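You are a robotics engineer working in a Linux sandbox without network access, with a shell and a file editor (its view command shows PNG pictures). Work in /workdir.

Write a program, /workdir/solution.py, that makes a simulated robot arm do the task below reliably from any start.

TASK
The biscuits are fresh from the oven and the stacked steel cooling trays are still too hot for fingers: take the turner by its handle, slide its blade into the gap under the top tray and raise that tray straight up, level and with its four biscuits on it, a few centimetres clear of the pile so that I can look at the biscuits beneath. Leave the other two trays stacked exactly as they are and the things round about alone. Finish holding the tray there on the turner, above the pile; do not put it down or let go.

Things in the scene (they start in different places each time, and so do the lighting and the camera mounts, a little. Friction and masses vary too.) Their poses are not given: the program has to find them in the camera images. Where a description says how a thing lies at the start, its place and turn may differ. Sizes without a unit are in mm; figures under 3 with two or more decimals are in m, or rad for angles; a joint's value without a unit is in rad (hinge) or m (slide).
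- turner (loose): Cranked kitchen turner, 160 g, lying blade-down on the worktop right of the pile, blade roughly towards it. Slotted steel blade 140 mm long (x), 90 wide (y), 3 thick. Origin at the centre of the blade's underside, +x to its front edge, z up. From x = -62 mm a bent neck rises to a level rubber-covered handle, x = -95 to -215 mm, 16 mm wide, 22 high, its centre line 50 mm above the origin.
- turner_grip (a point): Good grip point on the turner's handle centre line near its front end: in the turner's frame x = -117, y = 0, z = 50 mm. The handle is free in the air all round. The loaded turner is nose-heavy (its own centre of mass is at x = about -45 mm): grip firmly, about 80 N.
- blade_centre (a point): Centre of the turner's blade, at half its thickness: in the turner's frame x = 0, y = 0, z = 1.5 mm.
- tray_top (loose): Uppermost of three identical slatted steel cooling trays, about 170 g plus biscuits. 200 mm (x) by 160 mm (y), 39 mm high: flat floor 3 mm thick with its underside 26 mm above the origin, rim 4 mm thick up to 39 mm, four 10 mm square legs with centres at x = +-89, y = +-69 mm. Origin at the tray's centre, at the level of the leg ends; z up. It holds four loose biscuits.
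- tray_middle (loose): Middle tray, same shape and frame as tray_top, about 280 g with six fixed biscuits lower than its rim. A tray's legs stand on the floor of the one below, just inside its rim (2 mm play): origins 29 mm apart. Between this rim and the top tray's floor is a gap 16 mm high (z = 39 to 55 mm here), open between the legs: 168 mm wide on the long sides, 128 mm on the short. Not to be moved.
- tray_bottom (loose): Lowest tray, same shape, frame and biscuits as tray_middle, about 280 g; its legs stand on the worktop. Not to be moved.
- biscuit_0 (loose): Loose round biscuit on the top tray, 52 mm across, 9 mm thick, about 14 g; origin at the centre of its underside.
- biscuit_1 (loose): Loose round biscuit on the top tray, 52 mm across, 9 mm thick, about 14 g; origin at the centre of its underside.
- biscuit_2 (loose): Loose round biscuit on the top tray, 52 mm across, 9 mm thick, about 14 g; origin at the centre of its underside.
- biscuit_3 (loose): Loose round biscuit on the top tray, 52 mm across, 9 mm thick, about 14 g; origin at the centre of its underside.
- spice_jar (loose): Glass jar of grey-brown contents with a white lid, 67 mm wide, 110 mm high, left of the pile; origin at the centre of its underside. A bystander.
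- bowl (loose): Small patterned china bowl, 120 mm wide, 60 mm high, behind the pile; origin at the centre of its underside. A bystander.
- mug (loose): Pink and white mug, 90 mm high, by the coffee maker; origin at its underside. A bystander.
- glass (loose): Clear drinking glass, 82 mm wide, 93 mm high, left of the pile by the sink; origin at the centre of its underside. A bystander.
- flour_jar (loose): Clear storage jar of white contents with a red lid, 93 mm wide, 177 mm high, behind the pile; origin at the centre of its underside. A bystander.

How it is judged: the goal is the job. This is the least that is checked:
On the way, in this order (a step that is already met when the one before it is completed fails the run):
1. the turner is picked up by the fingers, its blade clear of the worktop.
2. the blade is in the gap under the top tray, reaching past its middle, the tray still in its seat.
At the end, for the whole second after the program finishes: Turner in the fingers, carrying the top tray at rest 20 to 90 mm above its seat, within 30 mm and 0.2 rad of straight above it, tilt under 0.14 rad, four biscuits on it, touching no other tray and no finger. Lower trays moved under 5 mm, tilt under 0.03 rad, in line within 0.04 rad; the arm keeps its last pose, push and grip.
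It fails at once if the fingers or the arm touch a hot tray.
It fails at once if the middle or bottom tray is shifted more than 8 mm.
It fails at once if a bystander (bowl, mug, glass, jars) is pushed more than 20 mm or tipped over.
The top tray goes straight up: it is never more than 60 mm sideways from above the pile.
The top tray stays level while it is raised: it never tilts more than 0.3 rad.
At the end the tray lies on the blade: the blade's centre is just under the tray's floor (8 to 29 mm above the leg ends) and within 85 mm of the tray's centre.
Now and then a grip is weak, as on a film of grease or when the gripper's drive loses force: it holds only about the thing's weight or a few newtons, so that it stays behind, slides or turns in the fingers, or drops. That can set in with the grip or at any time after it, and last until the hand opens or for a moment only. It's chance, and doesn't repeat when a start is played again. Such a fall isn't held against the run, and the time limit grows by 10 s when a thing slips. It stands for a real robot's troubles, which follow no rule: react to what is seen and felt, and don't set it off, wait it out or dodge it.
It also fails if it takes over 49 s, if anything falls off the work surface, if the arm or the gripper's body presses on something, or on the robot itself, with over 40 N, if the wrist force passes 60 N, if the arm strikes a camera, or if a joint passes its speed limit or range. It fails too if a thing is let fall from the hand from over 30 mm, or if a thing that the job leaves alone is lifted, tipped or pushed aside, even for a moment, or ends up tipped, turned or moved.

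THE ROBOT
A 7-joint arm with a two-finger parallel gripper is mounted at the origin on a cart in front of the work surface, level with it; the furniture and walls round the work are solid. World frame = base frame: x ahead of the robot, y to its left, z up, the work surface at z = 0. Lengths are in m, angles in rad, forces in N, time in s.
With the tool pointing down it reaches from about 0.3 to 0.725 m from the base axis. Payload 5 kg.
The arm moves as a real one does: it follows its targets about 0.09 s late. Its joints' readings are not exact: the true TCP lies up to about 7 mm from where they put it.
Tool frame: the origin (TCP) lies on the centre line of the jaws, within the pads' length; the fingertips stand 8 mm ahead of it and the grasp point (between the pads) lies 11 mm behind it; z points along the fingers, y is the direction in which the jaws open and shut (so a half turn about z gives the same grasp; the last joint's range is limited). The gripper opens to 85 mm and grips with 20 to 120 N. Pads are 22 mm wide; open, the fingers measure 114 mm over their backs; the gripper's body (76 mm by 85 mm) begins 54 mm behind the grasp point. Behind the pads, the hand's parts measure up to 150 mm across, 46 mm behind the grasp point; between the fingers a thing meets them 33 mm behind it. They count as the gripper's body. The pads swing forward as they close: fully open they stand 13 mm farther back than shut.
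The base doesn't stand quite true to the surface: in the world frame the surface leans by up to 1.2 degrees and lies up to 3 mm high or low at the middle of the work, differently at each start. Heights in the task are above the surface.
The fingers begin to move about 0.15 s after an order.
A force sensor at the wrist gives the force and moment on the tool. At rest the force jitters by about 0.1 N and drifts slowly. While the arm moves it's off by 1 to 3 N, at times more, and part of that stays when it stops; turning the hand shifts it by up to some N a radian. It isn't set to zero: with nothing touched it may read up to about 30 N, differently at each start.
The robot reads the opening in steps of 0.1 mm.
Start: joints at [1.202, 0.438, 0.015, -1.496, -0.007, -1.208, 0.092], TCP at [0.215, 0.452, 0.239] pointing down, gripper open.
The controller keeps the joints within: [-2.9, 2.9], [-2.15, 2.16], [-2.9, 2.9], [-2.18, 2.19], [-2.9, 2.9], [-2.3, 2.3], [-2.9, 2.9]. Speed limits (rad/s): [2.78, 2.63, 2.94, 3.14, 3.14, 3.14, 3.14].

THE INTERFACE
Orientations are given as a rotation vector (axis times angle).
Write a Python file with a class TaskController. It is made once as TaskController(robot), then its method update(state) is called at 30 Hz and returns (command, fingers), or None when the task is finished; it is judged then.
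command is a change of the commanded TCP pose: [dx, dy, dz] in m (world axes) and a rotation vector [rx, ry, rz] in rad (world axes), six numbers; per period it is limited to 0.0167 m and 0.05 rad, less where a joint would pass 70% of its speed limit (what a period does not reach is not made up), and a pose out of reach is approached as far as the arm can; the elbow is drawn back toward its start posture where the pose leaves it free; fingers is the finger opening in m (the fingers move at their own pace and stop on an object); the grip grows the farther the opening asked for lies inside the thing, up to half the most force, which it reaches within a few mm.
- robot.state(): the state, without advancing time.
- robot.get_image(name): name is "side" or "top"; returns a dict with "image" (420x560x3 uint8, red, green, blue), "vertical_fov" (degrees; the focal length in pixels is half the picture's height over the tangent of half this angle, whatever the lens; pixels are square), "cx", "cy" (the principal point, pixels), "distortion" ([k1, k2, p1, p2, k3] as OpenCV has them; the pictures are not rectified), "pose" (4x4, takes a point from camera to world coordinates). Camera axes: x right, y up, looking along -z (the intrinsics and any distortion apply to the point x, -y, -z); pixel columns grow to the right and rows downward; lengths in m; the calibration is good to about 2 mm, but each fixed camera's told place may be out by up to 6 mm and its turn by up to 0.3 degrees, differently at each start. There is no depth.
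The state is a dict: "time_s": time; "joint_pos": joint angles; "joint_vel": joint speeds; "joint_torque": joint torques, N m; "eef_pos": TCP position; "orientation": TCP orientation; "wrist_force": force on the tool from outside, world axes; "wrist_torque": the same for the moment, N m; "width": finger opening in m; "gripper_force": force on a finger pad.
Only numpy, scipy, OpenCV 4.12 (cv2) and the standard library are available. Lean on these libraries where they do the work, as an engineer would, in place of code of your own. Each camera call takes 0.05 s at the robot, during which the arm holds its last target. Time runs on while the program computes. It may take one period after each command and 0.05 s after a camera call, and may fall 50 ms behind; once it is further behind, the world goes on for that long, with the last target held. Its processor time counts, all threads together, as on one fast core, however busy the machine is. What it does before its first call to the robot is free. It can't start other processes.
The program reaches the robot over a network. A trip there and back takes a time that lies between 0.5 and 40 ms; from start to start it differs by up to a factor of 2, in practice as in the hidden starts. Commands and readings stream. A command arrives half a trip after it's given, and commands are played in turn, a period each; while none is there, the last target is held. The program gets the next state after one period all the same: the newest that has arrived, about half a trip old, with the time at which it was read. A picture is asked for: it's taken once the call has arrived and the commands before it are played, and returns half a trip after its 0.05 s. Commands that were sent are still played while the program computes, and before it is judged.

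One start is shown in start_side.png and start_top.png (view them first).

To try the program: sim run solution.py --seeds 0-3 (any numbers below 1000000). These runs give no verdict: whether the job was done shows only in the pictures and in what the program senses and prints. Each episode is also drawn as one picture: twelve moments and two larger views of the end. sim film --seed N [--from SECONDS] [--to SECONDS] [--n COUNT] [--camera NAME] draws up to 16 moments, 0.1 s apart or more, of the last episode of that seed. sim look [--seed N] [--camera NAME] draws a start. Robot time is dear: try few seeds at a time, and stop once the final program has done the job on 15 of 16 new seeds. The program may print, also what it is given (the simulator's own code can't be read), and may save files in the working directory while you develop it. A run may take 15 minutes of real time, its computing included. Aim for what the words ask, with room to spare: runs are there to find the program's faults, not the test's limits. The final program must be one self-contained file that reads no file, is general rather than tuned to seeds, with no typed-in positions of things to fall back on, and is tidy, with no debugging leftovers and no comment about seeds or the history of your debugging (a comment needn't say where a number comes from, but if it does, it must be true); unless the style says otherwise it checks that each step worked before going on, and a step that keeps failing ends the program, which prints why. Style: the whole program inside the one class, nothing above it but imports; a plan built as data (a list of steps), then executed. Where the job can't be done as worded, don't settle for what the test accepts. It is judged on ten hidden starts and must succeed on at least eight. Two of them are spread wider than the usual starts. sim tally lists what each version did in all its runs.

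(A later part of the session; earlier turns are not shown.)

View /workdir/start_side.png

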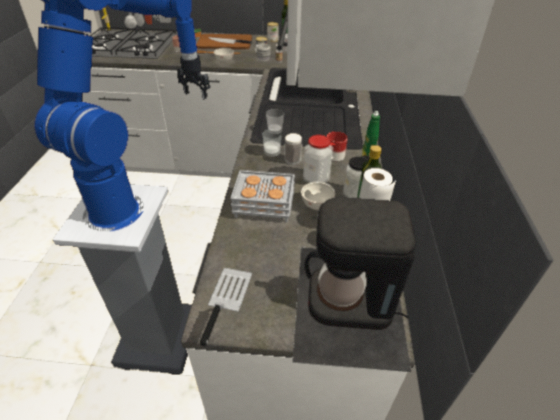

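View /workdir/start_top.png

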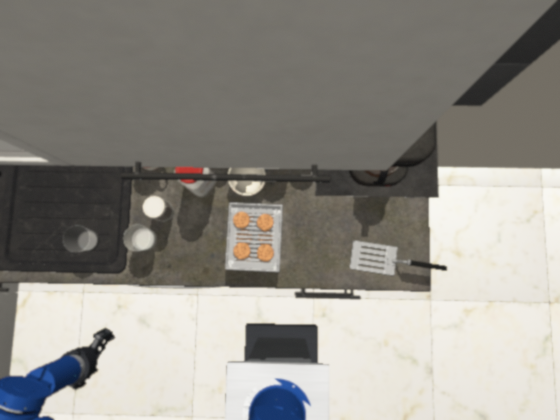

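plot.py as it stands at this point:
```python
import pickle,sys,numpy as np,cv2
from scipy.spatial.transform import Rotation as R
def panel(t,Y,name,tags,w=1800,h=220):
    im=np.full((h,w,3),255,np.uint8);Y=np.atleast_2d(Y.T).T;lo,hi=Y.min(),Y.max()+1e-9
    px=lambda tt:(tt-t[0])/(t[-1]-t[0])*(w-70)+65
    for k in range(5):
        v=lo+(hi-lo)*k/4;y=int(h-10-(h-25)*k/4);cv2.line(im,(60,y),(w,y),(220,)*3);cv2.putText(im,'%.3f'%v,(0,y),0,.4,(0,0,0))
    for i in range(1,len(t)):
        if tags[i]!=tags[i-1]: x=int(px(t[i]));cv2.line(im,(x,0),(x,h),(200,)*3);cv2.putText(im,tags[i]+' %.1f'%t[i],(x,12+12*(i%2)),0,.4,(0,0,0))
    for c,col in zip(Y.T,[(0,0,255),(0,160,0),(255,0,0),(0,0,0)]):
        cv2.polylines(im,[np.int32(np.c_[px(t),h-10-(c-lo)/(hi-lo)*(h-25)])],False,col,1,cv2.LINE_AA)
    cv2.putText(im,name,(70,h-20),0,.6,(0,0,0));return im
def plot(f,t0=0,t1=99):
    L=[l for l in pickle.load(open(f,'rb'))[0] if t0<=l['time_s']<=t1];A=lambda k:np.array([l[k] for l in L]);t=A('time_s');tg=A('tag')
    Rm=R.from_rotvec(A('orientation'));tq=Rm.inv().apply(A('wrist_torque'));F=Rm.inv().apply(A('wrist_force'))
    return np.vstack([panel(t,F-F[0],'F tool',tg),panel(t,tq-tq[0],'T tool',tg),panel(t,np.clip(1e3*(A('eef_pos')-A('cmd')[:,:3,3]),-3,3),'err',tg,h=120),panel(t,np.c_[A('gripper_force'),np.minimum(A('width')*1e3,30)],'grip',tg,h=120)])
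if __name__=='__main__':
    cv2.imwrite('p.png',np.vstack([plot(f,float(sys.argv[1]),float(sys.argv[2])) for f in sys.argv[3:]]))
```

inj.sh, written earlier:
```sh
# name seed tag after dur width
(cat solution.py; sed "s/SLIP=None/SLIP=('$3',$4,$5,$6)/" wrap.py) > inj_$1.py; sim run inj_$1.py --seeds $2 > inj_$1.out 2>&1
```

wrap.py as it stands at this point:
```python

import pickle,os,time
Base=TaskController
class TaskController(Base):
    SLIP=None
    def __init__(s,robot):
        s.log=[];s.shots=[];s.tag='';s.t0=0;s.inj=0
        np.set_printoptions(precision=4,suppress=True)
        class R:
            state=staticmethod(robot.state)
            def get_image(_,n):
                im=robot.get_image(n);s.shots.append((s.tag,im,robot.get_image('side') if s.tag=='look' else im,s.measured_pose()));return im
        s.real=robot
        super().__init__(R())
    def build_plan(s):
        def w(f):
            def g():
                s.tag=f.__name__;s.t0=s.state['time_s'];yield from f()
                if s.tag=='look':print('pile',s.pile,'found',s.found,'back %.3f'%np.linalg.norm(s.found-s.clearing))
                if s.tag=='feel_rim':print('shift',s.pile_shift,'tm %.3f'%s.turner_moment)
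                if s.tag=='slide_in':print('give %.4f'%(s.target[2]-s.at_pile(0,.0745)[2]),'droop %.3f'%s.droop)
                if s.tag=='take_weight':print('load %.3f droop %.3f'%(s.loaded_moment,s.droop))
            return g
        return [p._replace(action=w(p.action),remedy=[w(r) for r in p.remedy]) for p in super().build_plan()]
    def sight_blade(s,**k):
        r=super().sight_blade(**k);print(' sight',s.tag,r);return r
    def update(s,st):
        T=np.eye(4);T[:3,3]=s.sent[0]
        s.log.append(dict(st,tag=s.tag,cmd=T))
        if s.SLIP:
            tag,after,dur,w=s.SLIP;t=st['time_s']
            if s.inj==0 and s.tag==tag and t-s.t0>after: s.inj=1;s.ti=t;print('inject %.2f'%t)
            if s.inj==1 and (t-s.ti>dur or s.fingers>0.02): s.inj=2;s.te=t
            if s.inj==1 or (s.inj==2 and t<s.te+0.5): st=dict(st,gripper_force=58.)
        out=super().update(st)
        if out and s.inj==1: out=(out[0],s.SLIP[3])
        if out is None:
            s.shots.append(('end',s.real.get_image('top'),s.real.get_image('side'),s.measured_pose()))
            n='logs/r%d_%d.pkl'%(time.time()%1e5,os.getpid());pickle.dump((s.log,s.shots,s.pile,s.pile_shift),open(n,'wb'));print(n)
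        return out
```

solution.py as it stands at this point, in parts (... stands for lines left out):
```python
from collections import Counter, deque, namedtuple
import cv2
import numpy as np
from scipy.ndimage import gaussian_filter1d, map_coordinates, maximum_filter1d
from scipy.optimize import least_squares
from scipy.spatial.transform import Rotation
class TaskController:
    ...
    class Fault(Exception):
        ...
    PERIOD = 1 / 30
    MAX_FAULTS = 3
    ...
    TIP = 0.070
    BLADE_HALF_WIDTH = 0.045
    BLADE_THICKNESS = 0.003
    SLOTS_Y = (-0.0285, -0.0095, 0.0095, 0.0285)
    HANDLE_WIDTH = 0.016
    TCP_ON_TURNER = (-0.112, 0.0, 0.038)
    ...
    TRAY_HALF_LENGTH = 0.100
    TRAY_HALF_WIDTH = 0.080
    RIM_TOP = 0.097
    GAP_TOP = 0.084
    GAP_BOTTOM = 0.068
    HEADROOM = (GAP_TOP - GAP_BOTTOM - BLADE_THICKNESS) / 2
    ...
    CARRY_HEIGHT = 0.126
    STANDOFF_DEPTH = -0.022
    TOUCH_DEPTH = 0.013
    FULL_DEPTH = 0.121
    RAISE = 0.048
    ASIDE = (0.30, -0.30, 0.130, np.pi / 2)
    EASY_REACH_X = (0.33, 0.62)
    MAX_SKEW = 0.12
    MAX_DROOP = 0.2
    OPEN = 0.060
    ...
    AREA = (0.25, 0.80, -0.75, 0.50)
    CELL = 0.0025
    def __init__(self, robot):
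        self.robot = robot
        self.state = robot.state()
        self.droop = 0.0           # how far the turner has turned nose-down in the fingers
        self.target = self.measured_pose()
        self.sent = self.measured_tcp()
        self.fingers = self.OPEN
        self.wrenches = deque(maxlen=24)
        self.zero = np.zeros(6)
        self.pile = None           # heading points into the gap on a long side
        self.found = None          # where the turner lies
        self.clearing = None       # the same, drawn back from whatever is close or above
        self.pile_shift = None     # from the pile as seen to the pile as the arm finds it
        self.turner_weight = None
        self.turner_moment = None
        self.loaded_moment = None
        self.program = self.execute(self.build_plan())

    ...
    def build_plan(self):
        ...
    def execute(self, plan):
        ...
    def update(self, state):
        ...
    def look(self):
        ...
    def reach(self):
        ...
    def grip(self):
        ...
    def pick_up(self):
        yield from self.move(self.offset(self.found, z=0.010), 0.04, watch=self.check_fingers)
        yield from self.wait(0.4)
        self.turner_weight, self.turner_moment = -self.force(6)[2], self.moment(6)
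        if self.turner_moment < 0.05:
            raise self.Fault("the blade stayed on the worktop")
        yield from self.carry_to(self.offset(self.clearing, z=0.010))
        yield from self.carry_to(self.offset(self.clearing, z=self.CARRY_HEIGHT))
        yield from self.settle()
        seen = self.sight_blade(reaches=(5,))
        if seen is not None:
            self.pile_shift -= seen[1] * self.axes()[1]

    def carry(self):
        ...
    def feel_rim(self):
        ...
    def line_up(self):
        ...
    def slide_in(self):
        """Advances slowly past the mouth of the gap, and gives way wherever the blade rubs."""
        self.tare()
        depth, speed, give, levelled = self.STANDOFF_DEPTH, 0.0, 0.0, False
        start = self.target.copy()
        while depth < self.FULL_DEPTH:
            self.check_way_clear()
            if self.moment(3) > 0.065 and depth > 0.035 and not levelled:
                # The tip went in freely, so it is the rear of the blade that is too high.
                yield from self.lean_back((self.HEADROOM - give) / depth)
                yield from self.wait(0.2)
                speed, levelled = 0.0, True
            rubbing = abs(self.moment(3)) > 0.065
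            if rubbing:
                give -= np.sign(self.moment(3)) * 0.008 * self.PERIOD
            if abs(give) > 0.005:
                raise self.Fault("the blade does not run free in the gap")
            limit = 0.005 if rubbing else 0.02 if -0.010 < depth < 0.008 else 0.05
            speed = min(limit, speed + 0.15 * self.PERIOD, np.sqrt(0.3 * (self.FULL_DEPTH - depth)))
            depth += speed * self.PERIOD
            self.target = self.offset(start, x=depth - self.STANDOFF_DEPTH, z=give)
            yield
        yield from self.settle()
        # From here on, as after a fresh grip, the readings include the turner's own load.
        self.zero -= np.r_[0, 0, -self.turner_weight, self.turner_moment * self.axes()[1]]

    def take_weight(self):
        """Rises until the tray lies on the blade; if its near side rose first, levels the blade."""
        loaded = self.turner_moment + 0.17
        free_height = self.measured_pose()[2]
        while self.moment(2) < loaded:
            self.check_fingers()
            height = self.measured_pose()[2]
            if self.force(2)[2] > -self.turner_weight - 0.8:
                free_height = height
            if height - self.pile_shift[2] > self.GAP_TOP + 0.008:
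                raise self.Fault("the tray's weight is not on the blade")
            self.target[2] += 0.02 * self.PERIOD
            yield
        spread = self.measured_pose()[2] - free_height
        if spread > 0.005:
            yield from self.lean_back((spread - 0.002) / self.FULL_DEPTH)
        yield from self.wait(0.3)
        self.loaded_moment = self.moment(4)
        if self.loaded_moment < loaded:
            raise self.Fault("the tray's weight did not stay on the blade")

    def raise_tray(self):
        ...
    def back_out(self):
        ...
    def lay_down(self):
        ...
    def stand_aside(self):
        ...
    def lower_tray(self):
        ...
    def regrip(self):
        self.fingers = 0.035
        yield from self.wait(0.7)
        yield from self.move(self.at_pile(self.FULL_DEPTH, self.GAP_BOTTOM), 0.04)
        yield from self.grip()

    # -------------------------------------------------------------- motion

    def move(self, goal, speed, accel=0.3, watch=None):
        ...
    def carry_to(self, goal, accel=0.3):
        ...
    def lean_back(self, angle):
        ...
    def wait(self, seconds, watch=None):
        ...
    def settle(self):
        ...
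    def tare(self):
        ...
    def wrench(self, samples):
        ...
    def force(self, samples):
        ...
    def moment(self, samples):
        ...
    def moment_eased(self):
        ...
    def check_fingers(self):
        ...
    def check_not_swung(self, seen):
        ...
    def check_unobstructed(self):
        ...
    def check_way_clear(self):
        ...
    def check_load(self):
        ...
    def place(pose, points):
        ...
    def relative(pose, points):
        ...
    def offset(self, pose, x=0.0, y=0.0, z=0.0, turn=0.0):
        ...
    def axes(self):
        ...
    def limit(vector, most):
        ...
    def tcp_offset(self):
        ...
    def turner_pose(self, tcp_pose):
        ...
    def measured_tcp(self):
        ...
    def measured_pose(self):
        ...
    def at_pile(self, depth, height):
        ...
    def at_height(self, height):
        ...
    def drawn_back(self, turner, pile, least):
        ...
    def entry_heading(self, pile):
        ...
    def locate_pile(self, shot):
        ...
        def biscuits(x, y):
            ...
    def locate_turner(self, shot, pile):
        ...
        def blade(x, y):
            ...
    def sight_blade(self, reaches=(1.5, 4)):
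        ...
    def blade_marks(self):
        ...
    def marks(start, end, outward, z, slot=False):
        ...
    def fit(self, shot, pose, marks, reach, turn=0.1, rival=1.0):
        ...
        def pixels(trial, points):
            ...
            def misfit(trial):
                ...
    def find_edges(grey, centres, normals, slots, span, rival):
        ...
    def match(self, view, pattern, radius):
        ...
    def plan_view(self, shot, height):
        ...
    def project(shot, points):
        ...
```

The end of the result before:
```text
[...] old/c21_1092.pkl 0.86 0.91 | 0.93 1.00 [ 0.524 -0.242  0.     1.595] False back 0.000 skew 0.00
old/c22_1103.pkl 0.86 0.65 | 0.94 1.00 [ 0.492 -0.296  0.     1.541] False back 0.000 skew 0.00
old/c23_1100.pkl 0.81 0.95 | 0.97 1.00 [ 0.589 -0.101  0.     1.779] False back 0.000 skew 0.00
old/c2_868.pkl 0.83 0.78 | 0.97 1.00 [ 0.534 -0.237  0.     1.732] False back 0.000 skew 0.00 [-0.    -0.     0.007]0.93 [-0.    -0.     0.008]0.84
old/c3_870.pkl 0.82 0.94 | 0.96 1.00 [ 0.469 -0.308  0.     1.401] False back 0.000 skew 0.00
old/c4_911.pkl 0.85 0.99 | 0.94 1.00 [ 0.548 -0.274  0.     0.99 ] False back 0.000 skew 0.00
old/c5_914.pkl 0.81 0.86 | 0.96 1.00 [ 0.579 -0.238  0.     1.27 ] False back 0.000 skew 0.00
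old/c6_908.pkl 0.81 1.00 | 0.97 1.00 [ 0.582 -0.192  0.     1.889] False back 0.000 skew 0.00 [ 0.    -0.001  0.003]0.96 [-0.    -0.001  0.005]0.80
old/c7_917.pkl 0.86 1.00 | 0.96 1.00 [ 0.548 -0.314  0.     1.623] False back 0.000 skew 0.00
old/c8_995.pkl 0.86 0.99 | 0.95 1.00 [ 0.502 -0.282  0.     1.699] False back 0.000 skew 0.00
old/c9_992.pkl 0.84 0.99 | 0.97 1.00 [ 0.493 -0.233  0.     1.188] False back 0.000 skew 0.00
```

```bash
cd /workdir; python3 - <<'E'
s=open('solution.py').read()
def rep(a,b):
    global s
    assert s.count(a)==1,(a,s.count(a)); s=s.replace(a,b)
rep('''        # From here on, as after a fresh grip, the readings include the turner's own load.
        self.zero -= np.r_[0, 0, -self.turner_weight, self.turner_moment * self.axes()[1]]
''','')
rep("self.turner_weight, self.turner_moment = -self.force(6)[2], self.moment(6)","self.turner_moment = self.moment(6)")
rep("        self.turner_weight = None\n","")
rep("        loaded = self.turner_moment + 0.17\n","        loaded = 0.17\n")
rep("if self.force(2)[2] > -self.turner_weight - 0.8:","if self.force(2)[2] > -0.7 or self.moment(2) < 0.02:")
rep("self.loaded_moment = None","self.tray_moment = None")
s=s.replace("self.loaded_moment","self.tray_moment").replace("0.55 * self.tray_moment","0.45 * self.tray_moment")
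rep('''        yield from self.grip()
''','''        yield from self.grip()
        yield from self.move(self.at_pile(self.FULL_DEPTH, self.GAP_BOTTOM + self.HEADROOM), 0.02)
        yield from self.wait(0.4)
        self.tare()
''')
open('solution.py','w').write(s)
E
sed -i 's/loaded_moment/tray_moment/' wrap.py; cat solution.py wrap.py > dev.py
python3 - <<'E'
import glob,os
for f in sorted(glob.glob('/workdir/data/*'),key=lambda f:int(f.split('_')[-1][:-4])): print(os.path.basename(f),end=' ')
E
sim run dev.py --seeds 100-103
```

```text
c2_2059.pkl c1_2061.pkl c0_2063.pkl c3_2064.pkl c4_2091.pkl c6_2094.pkl c7_2097.pkl c5_2100.pkl c8_2123.pkl c9_2126.pkl c10_2134.pkl c11_2137.pkl c12_2155.pkl c13_2158.pkl c15_2166.pkl c14_2174.pkl c16_2187.pkl c17_2190.pkl c19_2203.pkl c18_2206.pkl c21_2219.pkl c20_2222.pkl c22_2235.pkl c23_2238.pkl c25_2251.pkl c24_2254.pkl c26_2267.pkl c27_2275.pkl c28_2278.pkl c29_2281.pkl c31_2299.pkl c30_2302.pkl c32_2310.pkl c33_2313.pkl c34_2331.pkl c35_2334.pkl seed 100: ran (25.03 s, 0.31 s of it while the program computed)
  peaks (forces smoothed over 0.04 s; joint_speed as a share of its limit): {'wrist_N': 4.01, 'joint_speed': 0.49}
  printed:
    pile [0.5634 0.0705 0.     1.4057] found [ 0.5705 -0.2478  0.      1.8666] back 0.000
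     sight pick_up [0.0012 0.005 ]
     sight carry [ 0.0013 -0.0066]
    shift [-0.0003  0.001   0.0011] tm 0.126
     sight line_up [ 0.0001 -0.0017]
    give 0.0000 droop 0.000
    load 0.315 droop 0.000
    Done: the top tray is held above the pile.
    logs/r15323_2508.pkl
seed 101: ran (24.44 s, 0.31 s of it while the program computed)
  peaks (forces smoothed over 0.04 s; joint_speed as a share of its limit): {'wrist_N': 4.32, 'joint_speed': 0.38}
  printed:
    pile [0.6436 0.1786 0.     1.5709] found [ 0.5431 -0.0975  0.      1.7152] back 0.000
     sight pick_up [0.0001 0.0003]
     sight carry [-0.0005 -0.0019]
    shift [-0.0016  0.0006  0.0028] tm 0.103
     sight line_up [0.0002 0.0002]
    give 0.0000 droop 0.000
    load 0.308 droop 0.000
    Done: the top tray is held above the pile.
    logs/r15319_2507.pkl
seed 102: ran (25.4 s, 0.38 s of it while the program computed)
  peaks (forces smoothed over 0.04 s; joint_speed as a share of its limit): {'wrist_N': 4.22, 'joint_speed': 0.46}
  printed:
    pile [0.558  0.1927 0.     1.6577] found [ 0.4784 -0.2311  0.      1.6545] back 0.000
     sight pick_up [ 0.0001 -0.0029]
     sight carry [ 0.0008 -0.0004]
    shift [-0.0032 -0.0011  0.0045] tm 0.097
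     sight line_up [-0.0001 -0.0013]
    give 0.0000 droop 0.000
    load 0.320 droop 0.000
    Done: the top tray is held above the pile.
    logs/r15317_2510.pkl
seed 103: ran (25.14 s, 0.35 s of it while the program computed)
  peaks (forces smoothed over 0.04 s; joint_speed as a share of its limit): {'wrist_N': 4.18, 'joint_speed': 0.47}
  printed:
    pile [0.5166 0.0215 0.     1.6118] found [ 0.5319 -0.3129  0.      1.5421] back 0.000
     sight pick_up [-0.0007  0.0012]
     sight carry [-0.0021 -0.002 ]
    shift [-0.0008  0.0019  0.0017] tm 0.090
     sight line_up [ 0.0005 -0.0002]
    give 0.0000 droop 0.000
    load 0.252 droop 0.000
    Done: the top tray is held above the pile.
    logs/r15319_2509.pkl
seed 100 drawn, picture: /workdir/pics/film_89_100.png
seed 101 drawn, picture: /workdir/pics/film_89_101.png
seed 102 drawn, picture: /workdir/pics/film_89_102.png
seed 103 drawn, picture: /workdir/pics/film_89_103.png
4 run
```

```bash
cd /workdir; cat > fk.py <<'E'
import pickle,numpy as np
from scipy.optimize import least_squares
from scipy.spatial.transform import Rotation as R
L=pickle.load(open('logs/r15319_2507.pkl','rb'))[0];Q=np.array([l['joint_pos'] for l in L])[::8];P=np.array([l['eef_pos'] for l in L])[::8]
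def fk(q,p,sg):
    M=np.eye(3);x=np.array([0,0,p[0]]);o=[]
    for i in range(7):
        M=M@R.from_euler('zy'[i%2],q[i]*sg[i]).as_matrix()
        if i%2: x=x+M[:,2]*p[1+i//2];o.append(x)
    return o
import itertools
best=min(((least_squares(lambda p:(np.array([fk(q,p,sg)[2] for q in Q[::4]])-P[::4]).ravel(),[.3,.4,.4,.35]),sg) for sg in[(1,1,1,a,1,b,1) for a in(1,-1) for b in(1,-1)]),key=lambda r:r[0].cost)
r,sg=best;print(r.x,r.cost,sg)
W=np.array([fk(q,r.x,sg) for q in Q])
for w in W[::6]:print(w[0].round(2),w[1].round(3))
print(W[-1].round(3))
E
python3 fk.py; bash inj.sh b 120 carry 0.5 0.1 0.016 & bash inj.sh c 121 feel_rim 1.8 0.2 0.016 & bash inj.sh d 122 raise_tray 1.5 0.3 0.0159 & bash inj.sh e 123 feel_rim 2.3 0.12 0.016; wait; cat inj_[bcde].out
```

View /workdir/pics/film_89_101.png

```text
[-0.04054332  0.47936668  0.33093083 -0.04087546] 0.02039249210864861 (1, 1, 1, -1, 1, 1, 1)
[0.07 0.19 0.39] [0.18  0.48  0.276]
[0.25 0.07 0.36] [0.534 0.014 0.203]
[ 0.37 -0.07  0.25] [ 0.628 -0.178  0.07 ]
[ 0.37 -0.09  0.26] [ 0.616 -0.177  0.056]
[ 0.35 -0.1   0.28] [ 0.606 -0.177  0.085]
[ 0.3  -0.09  0.32] [ 0.606 -0.156  0.2  ]
[ 0.35 -0.05  0.28] [ 0.669 -0.061  0.192]
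[ 0.35 -0.04  0.29] [ 0.663 -0.031  0.192]
[ 0.35 -0.04  0.28] [ 0.664 -0.032  0.172]
[ 0.35 -0.05  0.28] [ 0.663 -0.054  0.179]
[ 0.36 -0.06  0.27] [ 0.667 -0.058  0.145]
[ 0.36 -0.03  0.28] [ 0.663 -0.005  0.148]
[0.36 0.02 0.28] [0.657 0.076 0.148]
[0.35 0.02 0.28] [0.657 0.079 0.162]
[[0.342 0.015 0.295]
 [0.654 0.079 0.205]
 [0.633 0.074 0.17 ]]
seed 120: ran (38.56 s, 0.63 s of it while the program computed)
  peaks (forces smoothed over 0.04 s; joint_speed as a share of its limit): {'wrist_N': 18.88, 'joint_speed': 0.41}
  printed:
    pile [0.5048 0.03   0.     1.2425] found [ 0.5244 -0.1511  0.      1.5605] back 0.040
     sight pick_up [0.0014 0.0011]
    inject 9.28
     sight carry None
    9.9 s, carry it to the pile: the turner has swung down in the fingers
    pile [0.5047 0.0299 0.     1.2396] found [ 0.5212 -0.2072  0.      1.5662] back 0.000
     sight pick_up [-0.0001  0.0006]
     sight carry [ 0.0009 -0.0044]
    shift [-0.0039  0.0005 -0.0004] tm 0.132
     sight line_up [-0.0003  0.0001]
    give 0.0000 droop 0.000
    load 0.310 droop 0.000
    Done: the top tray is held above the pile.
    logs/r15413_2626.pkl
seed 120 drawn, picture: /workdir/pics/film_93_120.png
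1 run
seed 121: ran (23.55 s, 1.25 s of it while the program computed)
  peaks (forces smoothed over 0.04 s; joint_speed as a share of its limit): {'wrist_N': 17.72, 'joint_speed': 0.43}
  printed:
    pile [ 0.5369 -0.0211  0.      1.1893] found [ 0.5016 -0.1315  0.      1.271 ] back 0.080
     sight pick_up [0.     0.0018]
     sight carry [-0.0006 -0.0014]
    inject 12.10
    shift [0.0007 0.0005 0.0272] tm 0.113
     sight line_up [-0.0082  0.0006]
    14.8 s, line up with the gap: the turner has swung down in the fingers
    19.2 s, look: the turner is not to be seen lying flat on the worktop
    20.4 s, look: the turner is not to be seen lying flat on the worktop
    21.6 s, look: the turner is not to be seen lying flat on the worktop
    Giving up: 'look' keeps failing.
    logs/r15388_2617.pkl
seed 121 drawn, picture: /workdir/pics/film_91_121.png
1 run
seed 122: ran (32.55 s, 0.33 s of it while the program computed)
  peaks (forces smoothed over 0.04 s; joint_speed as a share of its limit): {'wrist_N': 12.97, 'joint_speed': 0.43}
  printed:
    pile [0.5205 0.1802 0.     1.3058] found [ 0.5722 -0.2383  0.      1.3959] back 0.000
     sight pick_up [0.0002 0.0062]
     sight carry [ 0.0018 -0.0035]
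    shift [ 0.0022 -0.0019 -0.0012] tm 0.119
     sight line_up [0.0002 0.0005]
    give 0.0000 droop 0.000
    load 0.364 droop 0.000
    inject 24.06
    24.3 s, raise the tray: the turner gave way under the tray
    load 0.382 droop 0.000
    Done: the top tray is held above the pile.
    logs/r15395_2621.pkl
seed 122 drawn, picture: /workdir/pics/film_92_122.png
1 run
seed 123: stopped at 49.00 s: out of time (49.0 s, 0.62 s of it while the program computed)
  peaks (forces smoothed over 0.04 s; joint_speed as a share of its limit): {'wrist_N': 22.75, 'joint_speed': 0.44}
  printed:
    pile [0.5157 0.0064 0.     1.3717] found [ 0.4944 -0.229   0.      1.7697] back 0.000
     sight pick_up [ 0.0006 -0.0008]
     sight carry [ 0.0018 -0.0001]
    inject 12.11
    shift [-0.0012 -0.0019  0.0188] tm 0.093
     sight line_up [-0.0046 -0.0019]
    19.4 s, slide the blade in: the blade does not run free in the gap
    pile [0.5161 0.0079 0.     1.3744] found [ 0.5013 -0.2479  0.      1.7724] back 0.000
     sight pick_up [-0.0009 -0.0014]
     sight carry [ 0.0004 -0.0006]
    shift [-0.002  -0.0005  0.0015] tm 0.095
     sight line_up [ 0.0003 -0.    ]
    give 0.0000 droop 0.000
    load 0.301 droop 0.000
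    Done: the top tray is held above the pile.
seed 123 drawn, picture: /workdir/pics/film_90_123.png
1 run
```

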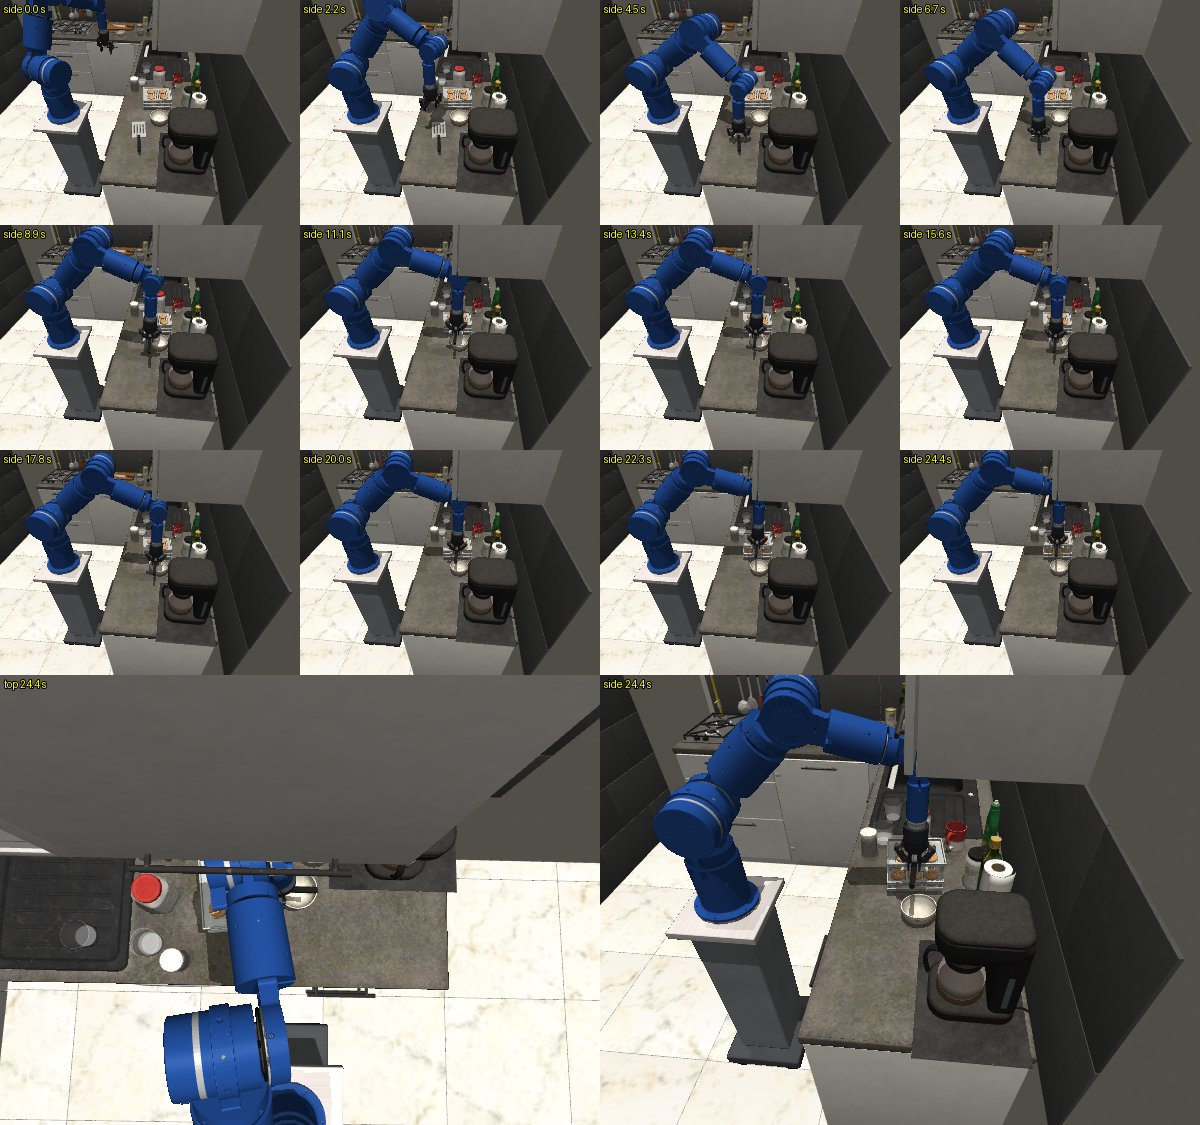

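```bash
cd /workdir; sed -i 's/sg in\[(1,1,1,a,1,b,1) for a in(1,-1) for b in(1,-1)\]/sg in[(1,c,1,a,1,b,1) for a in(1,-1) for b in(1,-1) for c in(1,-1)]/; s/\[.3,.4,.4,.35\]/[.2,.45,.35,.35]/' fk.py; python3 - <<'E'
import pickle,numpy as np
L=pickle.load(open('/workdir/logs/r15319_2507.pkl','rb'))[0]
for l in L[::90]+L[-1:]:print(l['joint_pos'].round(2),l['eef_pos'].round(3),l['joint_torque'].round(1))
E
python3 plot.py 11 20 logs/r15388_2617.pkl; sim film --seed 121 --from 14.5 --to 19 --n 12
sed -i "s/        if out is None:/        if out is None or (st['time_s']>47.5 and not hasattr(s,'dumped')):\n            s.dumped=1/" wrap.py;  bash inj.sh e 123 feel_rim 2.3 0.12 0.016; cat inj_e.out
```

View /workdir/pics/film_91_121.png

View /workdir/p.png

```text
[ 1.2   0.44  0.02 -1.5  -0.01 -1.21  0.09] [0.214 0.451 0.239] [  1.1 -70.9  -3.   18.9  -1.1   0.    0. ]
[-0.17  0.91 -0.22 -1.24  0.2  -1.02  1.01] [ 0.56  -0.208  0.076] [-18.2 -37.7   9.3   0.6  -5.4   5.3   0.9]
[-0.28  0.87 -0.01 -1.33  0.01 -0.93  1.13] [ 0.56  -0.208  0.048] [ -17.7 -116.9    9.4    4.6   -5.4   -5.1    0.8]
[-0.15  0.84  0.13 -1.   -0.1  -1.31  1.53] [ 0.645 -0.104  0.165] [ -1.6 -59.7  11.7  24.2  -5.5  -5.    0.8]
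[-0.12  0.82  0.16 -1.07 -0.12 -1.25  1.6 ] [ 0.642 -0.07   0.149] [-17.2 -38.7  11.8   6.9  -5.5   5.    0.9]
[-0.18  0.85  0.17 -1.07 -0.13 -1.24  1.55] [ 0.644 -0.104  0.138] [ -2.6 -21.4  -0.3  -2.6  -5.8   5.   -0.7]
[-0.05  0.85  0.16 -1.13 -0.13 -1.17  1.68] [ 0.642 -0.023  0.116] [  20.7 -119.7  -20.4    6.5    3.3    5.     0.8]
[ 0.05  0.83  0.17 -1.11 -0.13 -1.22  1.78] [0.642 0.039 0.138] [ -16.9 -120.8   11.2   32.5   -5.1   -5.1   -1. ]
[ 0.04  0.8   0.18 -1.06 -0.13 -1.29  1.77] [0.643 0.038 0.171] [ -17.6 -106.4   12.6   28.9   -4.8   -4.9   -1.1]
picture: /workdir/pics/part_3_121.png
seed 123: stopped at 49.00 s: out of time (49.0 s, 0.61 s of it while the program computed)
  peaks (forces smoothed over 0.04 s; joint_speed as a share of its limit): {'wrist_N': 24.23, 'joint_speed': 0.44}
  printed:
    pile [0.5157 0.0064 0.     1.3717] found [ 0.4944 -0.229   0.      1.7697] back 0.000
     sight pick_up [ 0.0006 -0.0008]
     sight carry [ 0.0017 -0.0001]
    inject 12.06
    shift [-0.0012 -0.0019  0.0192] tm 0.101
     sight line_up [-0.0047 -0.0019]
    19.2 s, slide the blade in: the blade does not run free in the gap
    pile [0.5161 0.0079 0.     1.3751] found [ 0.5012 -0.2478  0.      1.7724] back 0.000
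     sight pick_up [-0.0007 -0.0014]
     sight carry [ 0.0007 -0.0006]
    shift [-0.0021 -0.0009  0.0015] tm 0.098
     sight line_up [ 0.0002 -0.    ]
    give 0.0000 droop 0.000
    load 0.305 droop 0.000
    logs/r15505_2728.pkl
    Done: the top tray is held above the pile.
seed 123 drawn, picture: /workdir/pics/film_94_123.png
1 run
```

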